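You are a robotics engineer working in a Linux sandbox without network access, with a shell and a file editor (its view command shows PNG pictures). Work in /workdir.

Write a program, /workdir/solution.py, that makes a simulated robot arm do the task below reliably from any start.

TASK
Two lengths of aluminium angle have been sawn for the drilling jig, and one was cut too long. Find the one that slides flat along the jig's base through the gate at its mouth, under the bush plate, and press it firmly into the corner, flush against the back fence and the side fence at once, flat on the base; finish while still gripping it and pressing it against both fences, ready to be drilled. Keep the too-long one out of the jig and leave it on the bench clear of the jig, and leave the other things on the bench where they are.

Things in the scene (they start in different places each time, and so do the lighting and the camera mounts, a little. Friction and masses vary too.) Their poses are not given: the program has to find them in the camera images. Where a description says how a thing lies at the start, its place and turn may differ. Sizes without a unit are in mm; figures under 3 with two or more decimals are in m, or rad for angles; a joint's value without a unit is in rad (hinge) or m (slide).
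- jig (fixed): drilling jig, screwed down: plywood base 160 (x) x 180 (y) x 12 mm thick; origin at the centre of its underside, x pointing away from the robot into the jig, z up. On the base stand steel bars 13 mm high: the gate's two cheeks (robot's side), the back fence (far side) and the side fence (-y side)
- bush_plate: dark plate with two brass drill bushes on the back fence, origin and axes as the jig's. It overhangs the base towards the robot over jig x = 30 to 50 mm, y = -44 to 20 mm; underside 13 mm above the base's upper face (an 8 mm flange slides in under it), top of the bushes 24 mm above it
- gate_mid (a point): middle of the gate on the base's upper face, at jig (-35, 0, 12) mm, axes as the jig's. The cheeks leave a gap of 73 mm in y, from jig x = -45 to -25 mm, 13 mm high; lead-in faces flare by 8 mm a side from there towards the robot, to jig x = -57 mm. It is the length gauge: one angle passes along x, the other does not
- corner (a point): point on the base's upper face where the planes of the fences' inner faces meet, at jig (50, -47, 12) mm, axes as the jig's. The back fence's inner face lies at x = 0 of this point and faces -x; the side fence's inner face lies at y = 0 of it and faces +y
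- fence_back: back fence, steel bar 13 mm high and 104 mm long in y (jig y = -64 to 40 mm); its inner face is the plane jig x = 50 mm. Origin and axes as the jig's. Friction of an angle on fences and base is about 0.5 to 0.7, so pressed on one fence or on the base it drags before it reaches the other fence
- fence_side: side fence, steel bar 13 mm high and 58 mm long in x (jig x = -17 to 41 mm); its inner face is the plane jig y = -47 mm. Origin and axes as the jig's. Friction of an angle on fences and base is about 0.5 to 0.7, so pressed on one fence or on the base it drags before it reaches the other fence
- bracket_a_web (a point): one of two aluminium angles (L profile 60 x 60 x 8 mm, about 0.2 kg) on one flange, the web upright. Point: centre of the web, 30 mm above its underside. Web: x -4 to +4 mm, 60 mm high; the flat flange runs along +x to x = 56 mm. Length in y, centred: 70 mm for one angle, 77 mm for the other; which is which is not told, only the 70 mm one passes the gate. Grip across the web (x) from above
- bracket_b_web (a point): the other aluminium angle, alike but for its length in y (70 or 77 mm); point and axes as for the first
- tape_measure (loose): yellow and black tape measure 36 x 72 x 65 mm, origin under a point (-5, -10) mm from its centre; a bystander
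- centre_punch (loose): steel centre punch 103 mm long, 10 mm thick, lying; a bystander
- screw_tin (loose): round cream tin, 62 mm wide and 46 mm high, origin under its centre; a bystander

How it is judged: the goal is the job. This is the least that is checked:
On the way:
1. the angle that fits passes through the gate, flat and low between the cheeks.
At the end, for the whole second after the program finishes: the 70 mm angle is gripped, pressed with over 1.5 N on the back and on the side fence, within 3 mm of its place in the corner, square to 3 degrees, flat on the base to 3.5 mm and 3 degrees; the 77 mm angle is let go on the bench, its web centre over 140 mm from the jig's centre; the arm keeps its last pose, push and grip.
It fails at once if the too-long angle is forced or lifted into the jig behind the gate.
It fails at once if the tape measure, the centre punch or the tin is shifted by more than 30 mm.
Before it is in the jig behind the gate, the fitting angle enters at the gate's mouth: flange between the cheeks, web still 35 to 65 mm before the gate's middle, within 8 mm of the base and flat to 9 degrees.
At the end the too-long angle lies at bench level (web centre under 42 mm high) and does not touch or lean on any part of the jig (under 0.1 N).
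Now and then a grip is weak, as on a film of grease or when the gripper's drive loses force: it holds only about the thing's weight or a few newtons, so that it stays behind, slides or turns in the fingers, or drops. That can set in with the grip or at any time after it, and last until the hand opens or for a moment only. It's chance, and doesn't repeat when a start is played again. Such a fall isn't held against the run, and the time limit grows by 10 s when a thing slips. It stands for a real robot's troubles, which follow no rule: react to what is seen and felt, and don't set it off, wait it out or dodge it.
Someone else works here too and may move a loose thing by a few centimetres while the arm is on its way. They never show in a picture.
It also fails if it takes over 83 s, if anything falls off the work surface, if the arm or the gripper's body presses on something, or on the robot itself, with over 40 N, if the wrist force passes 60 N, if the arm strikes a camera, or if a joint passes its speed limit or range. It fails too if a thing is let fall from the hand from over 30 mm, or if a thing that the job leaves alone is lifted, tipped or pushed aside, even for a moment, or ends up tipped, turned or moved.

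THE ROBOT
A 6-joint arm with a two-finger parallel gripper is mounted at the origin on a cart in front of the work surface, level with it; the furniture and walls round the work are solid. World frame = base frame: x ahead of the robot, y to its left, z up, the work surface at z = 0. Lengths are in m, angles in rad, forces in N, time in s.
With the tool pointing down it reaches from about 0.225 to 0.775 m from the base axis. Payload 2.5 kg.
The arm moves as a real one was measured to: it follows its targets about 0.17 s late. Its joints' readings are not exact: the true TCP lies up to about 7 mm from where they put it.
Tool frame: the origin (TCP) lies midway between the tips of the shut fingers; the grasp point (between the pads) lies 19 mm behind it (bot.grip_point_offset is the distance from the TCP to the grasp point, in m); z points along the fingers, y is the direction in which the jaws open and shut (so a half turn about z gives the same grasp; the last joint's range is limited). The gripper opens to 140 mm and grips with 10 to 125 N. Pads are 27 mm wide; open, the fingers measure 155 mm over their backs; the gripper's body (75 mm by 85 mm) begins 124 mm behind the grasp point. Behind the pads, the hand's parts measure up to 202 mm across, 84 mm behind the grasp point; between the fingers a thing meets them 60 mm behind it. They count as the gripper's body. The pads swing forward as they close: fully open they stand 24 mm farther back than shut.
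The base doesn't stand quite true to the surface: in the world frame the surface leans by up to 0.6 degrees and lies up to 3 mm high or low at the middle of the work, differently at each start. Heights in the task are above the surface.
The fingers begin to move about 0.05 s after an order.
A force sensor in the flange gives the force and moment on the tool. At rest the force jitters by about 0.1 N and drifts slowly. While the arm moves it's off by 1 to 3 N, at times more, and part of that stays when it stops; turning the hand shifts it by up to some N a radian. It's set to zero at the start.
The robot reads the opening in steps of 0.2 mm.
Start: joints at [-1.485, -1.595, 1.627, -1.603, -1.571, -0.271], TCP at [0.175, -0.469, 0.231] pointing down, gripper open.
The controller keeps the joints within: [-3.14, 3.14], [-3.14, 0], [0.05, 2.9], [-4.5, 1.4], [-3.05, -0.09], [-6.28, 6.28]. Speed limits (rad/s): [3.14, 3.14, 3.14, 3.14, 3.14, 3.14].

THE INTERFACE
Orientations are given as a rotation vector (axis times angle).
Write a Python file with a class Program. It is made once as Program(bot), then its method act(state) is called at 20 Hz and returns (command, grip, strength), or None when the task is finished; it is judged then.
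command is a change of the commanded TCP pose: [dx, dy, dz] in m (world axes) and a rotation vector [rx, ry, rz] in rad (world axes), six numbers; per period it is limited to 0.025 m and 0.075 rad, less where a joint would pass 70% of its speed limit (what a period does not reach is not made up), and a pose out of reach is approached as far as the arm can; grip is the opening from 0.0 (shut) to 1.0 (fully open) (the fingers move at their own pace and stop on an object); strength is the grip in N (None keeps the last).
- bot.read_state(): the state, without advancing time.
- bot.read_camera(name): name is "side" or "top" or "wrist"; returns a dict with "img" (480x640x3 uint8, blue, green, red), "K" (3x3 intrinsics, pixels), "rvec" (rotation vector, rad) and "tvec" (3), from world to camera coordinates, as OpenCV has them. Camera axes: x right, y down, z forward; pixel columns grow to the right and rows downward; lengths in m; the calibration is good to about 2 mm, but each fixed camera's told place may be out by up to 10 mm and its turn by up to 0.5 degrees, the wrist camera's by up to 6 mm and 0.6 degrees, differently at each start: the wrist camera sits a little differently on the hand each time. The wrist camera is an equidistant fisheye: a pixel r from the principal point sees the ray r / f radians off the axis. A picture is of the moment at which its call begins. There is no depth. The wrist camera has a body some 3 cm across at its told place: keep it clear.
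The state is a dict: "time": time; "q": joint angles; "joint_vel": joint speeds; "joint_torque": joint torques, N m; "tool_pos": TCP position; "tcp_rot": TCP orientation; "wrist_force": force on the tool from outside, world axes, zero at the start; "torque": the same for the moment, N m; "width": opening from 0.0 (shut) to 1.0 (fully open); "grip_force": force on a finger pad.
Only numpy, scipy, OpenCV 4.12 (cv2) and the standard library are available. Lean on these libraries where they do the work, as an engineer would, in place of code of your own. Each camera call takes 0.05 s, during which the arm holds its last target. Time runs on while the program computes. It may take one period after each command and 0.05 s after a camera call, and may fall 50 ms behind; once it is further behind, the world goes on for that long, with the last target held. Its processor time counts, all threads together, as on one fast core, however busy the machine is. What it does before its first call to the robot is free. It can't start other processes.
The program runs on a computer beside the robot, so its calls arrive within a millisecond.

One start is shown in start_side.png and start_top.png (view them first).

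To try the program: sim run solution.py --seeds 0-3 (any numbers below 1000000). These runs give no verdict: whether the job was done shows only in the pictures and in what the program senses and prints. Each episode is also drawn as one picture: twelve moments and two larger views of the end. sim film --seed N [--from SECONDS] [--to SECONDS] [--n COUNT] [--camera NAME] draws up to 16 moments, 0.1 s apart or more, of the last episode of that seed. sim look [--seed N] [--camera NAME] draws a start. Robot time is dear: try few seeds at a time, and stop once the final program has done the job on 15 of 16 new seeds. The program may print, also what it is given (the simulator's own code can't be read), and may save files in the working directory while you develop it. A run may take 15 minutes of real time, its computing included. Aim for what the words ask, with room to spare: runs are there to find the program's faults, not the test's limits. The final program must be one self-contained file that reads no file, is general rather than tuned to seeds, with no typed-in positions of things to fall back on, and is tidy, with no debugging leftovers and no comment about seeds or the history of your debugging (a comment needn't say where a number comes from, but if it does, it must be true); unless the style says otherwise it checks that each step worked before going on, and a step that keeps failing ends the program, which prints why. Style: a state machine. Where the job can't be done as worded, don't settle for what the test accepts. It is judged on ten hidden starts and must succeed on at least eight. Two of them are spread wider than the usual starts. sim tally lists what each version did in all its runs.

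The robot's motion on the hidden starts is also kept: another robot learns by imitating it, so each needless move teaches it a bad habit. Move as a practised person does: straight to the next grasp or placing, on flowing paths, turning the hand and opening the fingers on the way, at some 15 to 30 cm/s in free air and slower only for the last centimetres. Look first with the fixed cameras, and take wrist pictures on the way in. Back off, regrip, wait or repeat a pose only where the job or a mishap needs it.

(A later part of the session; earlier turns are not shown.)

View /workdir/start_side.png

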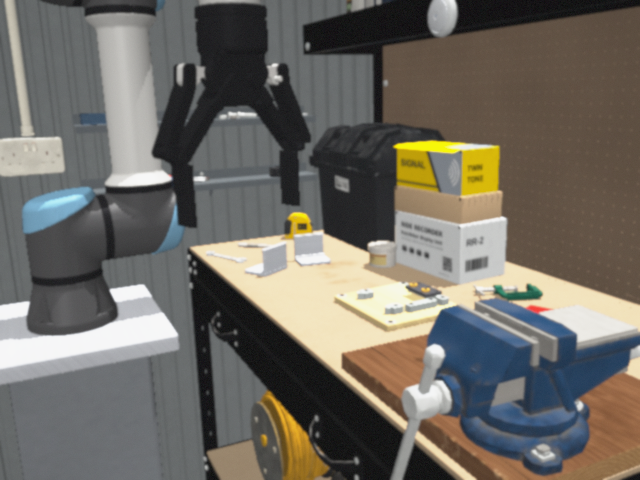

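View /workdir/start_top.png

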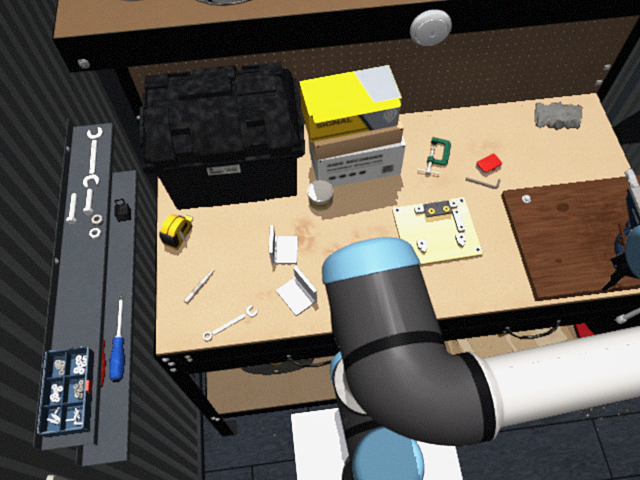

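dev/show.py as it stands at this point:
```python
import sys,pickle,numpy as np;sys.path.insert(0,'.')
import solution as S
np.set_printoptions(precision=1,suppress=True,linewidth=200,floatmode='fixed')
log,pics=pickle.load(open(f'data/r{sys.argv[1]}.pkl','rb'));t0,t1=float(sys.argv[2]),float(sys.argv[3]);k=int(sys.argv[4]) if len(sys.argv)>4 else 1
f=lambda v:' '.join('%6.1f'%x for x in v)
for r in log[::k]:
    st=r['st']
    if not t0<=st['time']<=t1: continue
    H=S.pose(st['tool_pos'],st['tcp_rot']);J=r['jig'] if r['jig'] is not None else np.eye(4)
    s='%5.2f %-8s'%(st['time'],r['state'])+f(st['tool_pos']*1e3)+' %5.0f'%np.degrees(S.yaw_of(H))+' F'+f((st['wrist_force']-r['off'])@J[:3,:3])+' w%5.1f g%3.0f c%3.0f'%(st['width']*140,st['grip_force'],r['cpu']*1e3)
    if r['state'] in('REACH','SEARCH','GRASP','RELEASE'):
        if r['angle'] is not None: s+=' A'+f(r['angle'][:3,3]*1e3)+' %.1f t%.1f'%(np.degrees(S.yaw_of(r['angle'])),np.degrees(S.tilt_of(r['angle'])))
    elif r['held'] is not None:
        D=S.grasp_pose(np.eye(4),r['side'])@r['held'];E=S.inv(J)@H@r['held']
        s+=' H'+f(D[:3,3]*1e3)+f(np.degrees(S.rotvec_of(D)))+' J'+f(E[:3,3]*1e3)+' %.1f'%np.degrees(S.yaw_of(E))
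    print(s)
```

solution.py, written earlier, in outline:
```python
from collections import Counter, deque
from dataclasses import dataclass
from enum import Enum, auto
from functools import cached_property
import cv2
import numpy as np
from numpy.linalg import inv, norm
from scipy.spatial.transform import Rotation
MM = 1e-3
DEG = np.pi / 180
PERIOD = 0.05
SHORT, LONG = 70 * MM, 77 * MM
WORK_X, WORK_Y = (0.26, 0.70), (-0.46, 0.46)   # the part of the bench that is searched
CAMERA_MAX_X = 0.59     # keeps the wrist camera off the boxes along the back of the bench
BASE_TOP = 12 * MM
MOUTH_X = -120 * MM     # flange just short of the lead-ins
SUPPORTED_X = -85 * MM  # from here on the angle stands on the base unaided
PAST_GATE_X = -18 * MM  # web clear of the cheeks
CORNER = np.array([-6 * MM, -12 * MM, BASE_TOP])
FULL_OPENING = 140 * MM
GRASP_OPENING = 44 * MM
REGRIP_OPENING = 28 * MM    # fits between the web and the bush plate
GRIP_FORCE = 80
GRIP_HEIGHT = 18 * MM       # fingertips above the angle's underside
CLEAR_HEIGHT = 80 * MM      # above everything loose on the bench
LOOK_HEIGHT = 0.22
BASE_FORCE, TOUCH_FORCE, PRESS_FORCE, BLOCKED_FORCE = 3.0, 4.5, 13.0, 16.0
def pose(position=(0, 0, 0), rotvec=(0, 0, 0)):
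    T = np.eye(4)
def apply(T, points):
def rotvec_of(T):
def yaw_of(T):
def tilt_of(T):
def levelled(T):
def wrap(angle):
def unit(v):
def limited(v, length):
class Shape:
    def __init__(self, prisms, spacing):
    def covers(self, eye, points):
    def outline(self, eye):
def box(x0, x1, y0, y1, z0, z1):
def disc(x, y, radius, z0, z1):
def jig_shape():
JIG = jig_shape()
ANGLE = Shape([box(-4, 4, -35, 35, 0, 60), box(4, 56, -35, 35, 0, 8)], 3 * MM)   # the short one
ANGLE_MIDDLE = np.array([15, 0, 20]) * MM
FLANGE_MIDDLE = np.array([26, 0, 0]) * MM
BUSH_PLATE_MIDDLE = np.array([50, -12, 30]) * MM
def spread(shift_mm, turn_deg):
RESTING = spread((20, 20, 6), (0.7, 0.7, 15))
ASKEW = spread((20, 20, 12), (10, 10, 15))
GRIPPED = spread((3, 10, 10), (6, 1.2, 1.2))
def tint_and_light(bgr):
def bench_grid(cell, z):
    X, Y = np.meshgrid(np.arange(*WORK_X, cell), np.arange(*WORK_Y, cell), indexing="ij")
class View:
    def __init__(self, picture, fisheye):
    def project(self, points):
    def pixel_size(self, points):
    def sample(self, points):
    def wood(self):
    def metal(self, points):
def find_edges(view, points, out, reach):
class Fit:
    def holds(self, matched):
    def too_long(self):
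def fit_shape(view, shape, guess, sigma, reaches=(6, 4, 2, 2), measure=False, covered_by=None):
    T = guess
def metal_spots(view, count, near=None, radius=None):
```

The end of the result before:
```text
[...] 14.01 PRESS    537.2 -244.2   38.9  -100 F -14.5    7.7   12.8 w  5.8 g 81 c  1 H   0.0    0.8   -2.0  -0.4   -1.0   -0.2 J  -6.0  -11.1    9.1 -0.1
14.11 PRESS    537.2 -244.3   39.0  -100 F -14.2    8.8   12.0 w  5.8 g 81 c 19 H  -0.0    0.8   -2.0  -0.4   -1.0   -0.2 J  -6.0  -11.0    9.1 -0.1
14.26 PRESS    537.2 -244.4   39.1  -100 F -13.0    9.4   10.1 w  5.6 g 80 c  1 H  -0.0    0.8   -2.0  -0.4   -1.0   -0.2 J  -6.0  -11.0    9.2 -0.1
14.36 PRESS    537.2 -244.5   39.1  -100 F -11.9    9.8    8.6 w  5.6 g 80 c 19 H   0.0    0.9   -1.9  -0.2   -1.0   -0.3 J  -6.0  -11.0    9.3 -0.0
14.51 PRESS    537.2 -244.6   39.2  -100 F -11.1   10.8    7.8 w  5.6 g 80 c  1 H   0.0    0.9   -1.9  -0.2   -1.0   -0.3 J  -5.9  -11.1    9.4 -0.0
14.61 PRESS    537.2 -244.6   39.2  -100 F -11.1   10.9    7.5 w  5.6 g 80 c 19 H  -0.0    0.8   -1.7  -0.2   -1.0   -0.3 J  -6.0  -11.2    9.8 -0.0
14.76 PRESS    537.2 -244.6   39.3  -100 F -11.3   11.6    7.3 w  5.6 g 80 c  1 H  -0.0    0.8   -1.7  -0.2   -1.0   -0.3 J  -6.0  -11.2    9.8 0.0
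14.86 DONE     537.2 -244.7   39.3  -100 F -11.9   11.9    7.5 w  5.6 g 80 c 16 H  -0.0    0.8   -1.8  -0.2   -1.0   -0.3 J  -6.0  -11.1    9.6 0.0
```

```bash
cd /workdir; export OMP_NUM_THREADS=1 OPENBLAS_NUM_THREADS=1; python3 dev/show.py 0 5.1 5.6 | cut -c1-140; cat > dev/cal.py <<'E'
import sys,pickle,numpy as np;sys.path.insert(0,'.')
import solution as S
np.set_printoptions(precision=2,suppress=True,linewidth=200,floatmode='fixed')
fe=S.find_edges
def run(name,pics,J,held):
  print(name)
  for b in (0,.3,.5):
    S.find_edges=lambda *a:(lambda o,f:(o+b,f))(*fe(*a))
    out=[]
    for n,st,c in pics:
        v=S.View(c,True);H=S.pose(st['tool_pos'],st['tcp_rot'])
        fj=S.fit_shape(v,S.JIG,J,S.RESTING,covered_by=(S.ANGLE,H@held))
        f=S.fit_shape(v,S.ANGLE,H@held,S.GRIPPED,covered_by=(S.JIG,fj.pose))
        E=S.inv(fj.pose)@f.pose
        out.append('%s %s'%(E[:3,3]*1e3,np.degrees(S.rotvec_of(E))))
    print(b,' | '.join(out))
log,pics,J=pickle.load(open('data/exp1.pkl','rb'))
run('s4',[pics[i] for i in (40,54)],J,np.array([[0,1,0,0],[1,0,0,0],[0,0,-1,.0177],[0,0,0,1.]]))
log,pics=pickle.load(open('data/r0.pkl','rb'))
k=[i for i,p in enumerate(pics) if 10.5<p[1]['time']<10.7][0]
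run('s0',[pics[k],pics[k+3],pics[-1]],log[-1]['jig'],log[-1]['held'])
E
python3 dev/cal.py
```

```text
 5.16 CARRY    436.2 -176.4  112.2   -92 F   0.0   -1.2   -0.5 w  5.6 g 79 c  1 H   0.0    0.6   -2.8  -0.7   -0.8    0.1 J-118.1   36.2   7
 5.21 CARRY    434.5 -183.5  110.5   -94 F   0.8   -0.2    0.8 w  5.6 g 79 c  1 H   0.0    0.6   -2.8  -0.7   -0.8    0.1 J-118.5   28.9   7
 5.26 SET_DOWN 432.8 -190.4  107.2   -96 F   0.5   -0.4    0.7 w  7.2 g 29 c  9 H  -0.2    0.7   -2.9  -0.7   -0.6    0.1 J-119.1   21.8   7
 5.36 SET_DOWN 430.1 -200.4   99.2   -98 F   0.4    0.5   -0.9 w  5.1 g 81 c  1 H  -0.2    0.7   -2.9  -0.7   -0.6    0.1 J-119.9   11.5   6
 5.41 SET_DOWN 428.1 -203.6   96.0   -99 F   0.9    0.8   -0.5 w  5.1 g 81 c  8 H  -0.3    0.9   -6.8   0.1   -0.4    0.0 J-121.3    8.3   5
 5.51 SET_DOWN 420.9 -207.7   91.5   -99 F   0.7   -0.3   -0.4 w  5.1 g 81 c  1 H  -0.3    0.9   -6.8   0.1   -0.4    0.0 J-127.6    2.8   5
 5.56 SET_DOWN 416.2 -208.6   90.5   -99 F   1.0    0.1    0.4 w  5.1 g 81 c  8 H  -0.3    0.9   -6.7   0.1   -0.4    0.0 J-132.1    1.0   5
s4
0 [-119.64   -0.23   11.54] [-0.05  0.19 -0.51] | [ -5.99 -12.63  10.85] [0.78 0.92 0.19]
0.3 [-119.75    0.13   12.91] [-0.61  0.38 -0.53] | [ -6.21 -12.34  11.92] [0.24 1.15 0.21]
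0.5 [-119.80    0.41   13.76] [-0.81  0.49 -0.54] | [ -6.35 -12.16  12.71] [-0.23  1.27  0.20]
s0
0 [-86.94  -0.21   8.15] [-0.25 -0.70 -0.02] | [-28.23  -0.20   8.83] [-0.44 -0.84 -0.07] | [ -5.92 -11.13   9.71] [-0.11 -0.50  0.01]
0.3 [-86.87  -0.58   9.28] [-0.12 -0.58 -0.02] | [-28.23  -0.57   9.82] [-0.24 -0.79 -0.05] | [ -5.98 -11.28  10.28] [ 0.06 -0.58 -0.03]
0.5 [-86.80  -0.88   9.92] [-0.04 -0.56  0.00] | [-28.24  -0.84  10.63] [-0.04 -0.71 -0.04] | [ -6.08 -11.41  10.64] [ 0.13 -0.62 -0.00]
```

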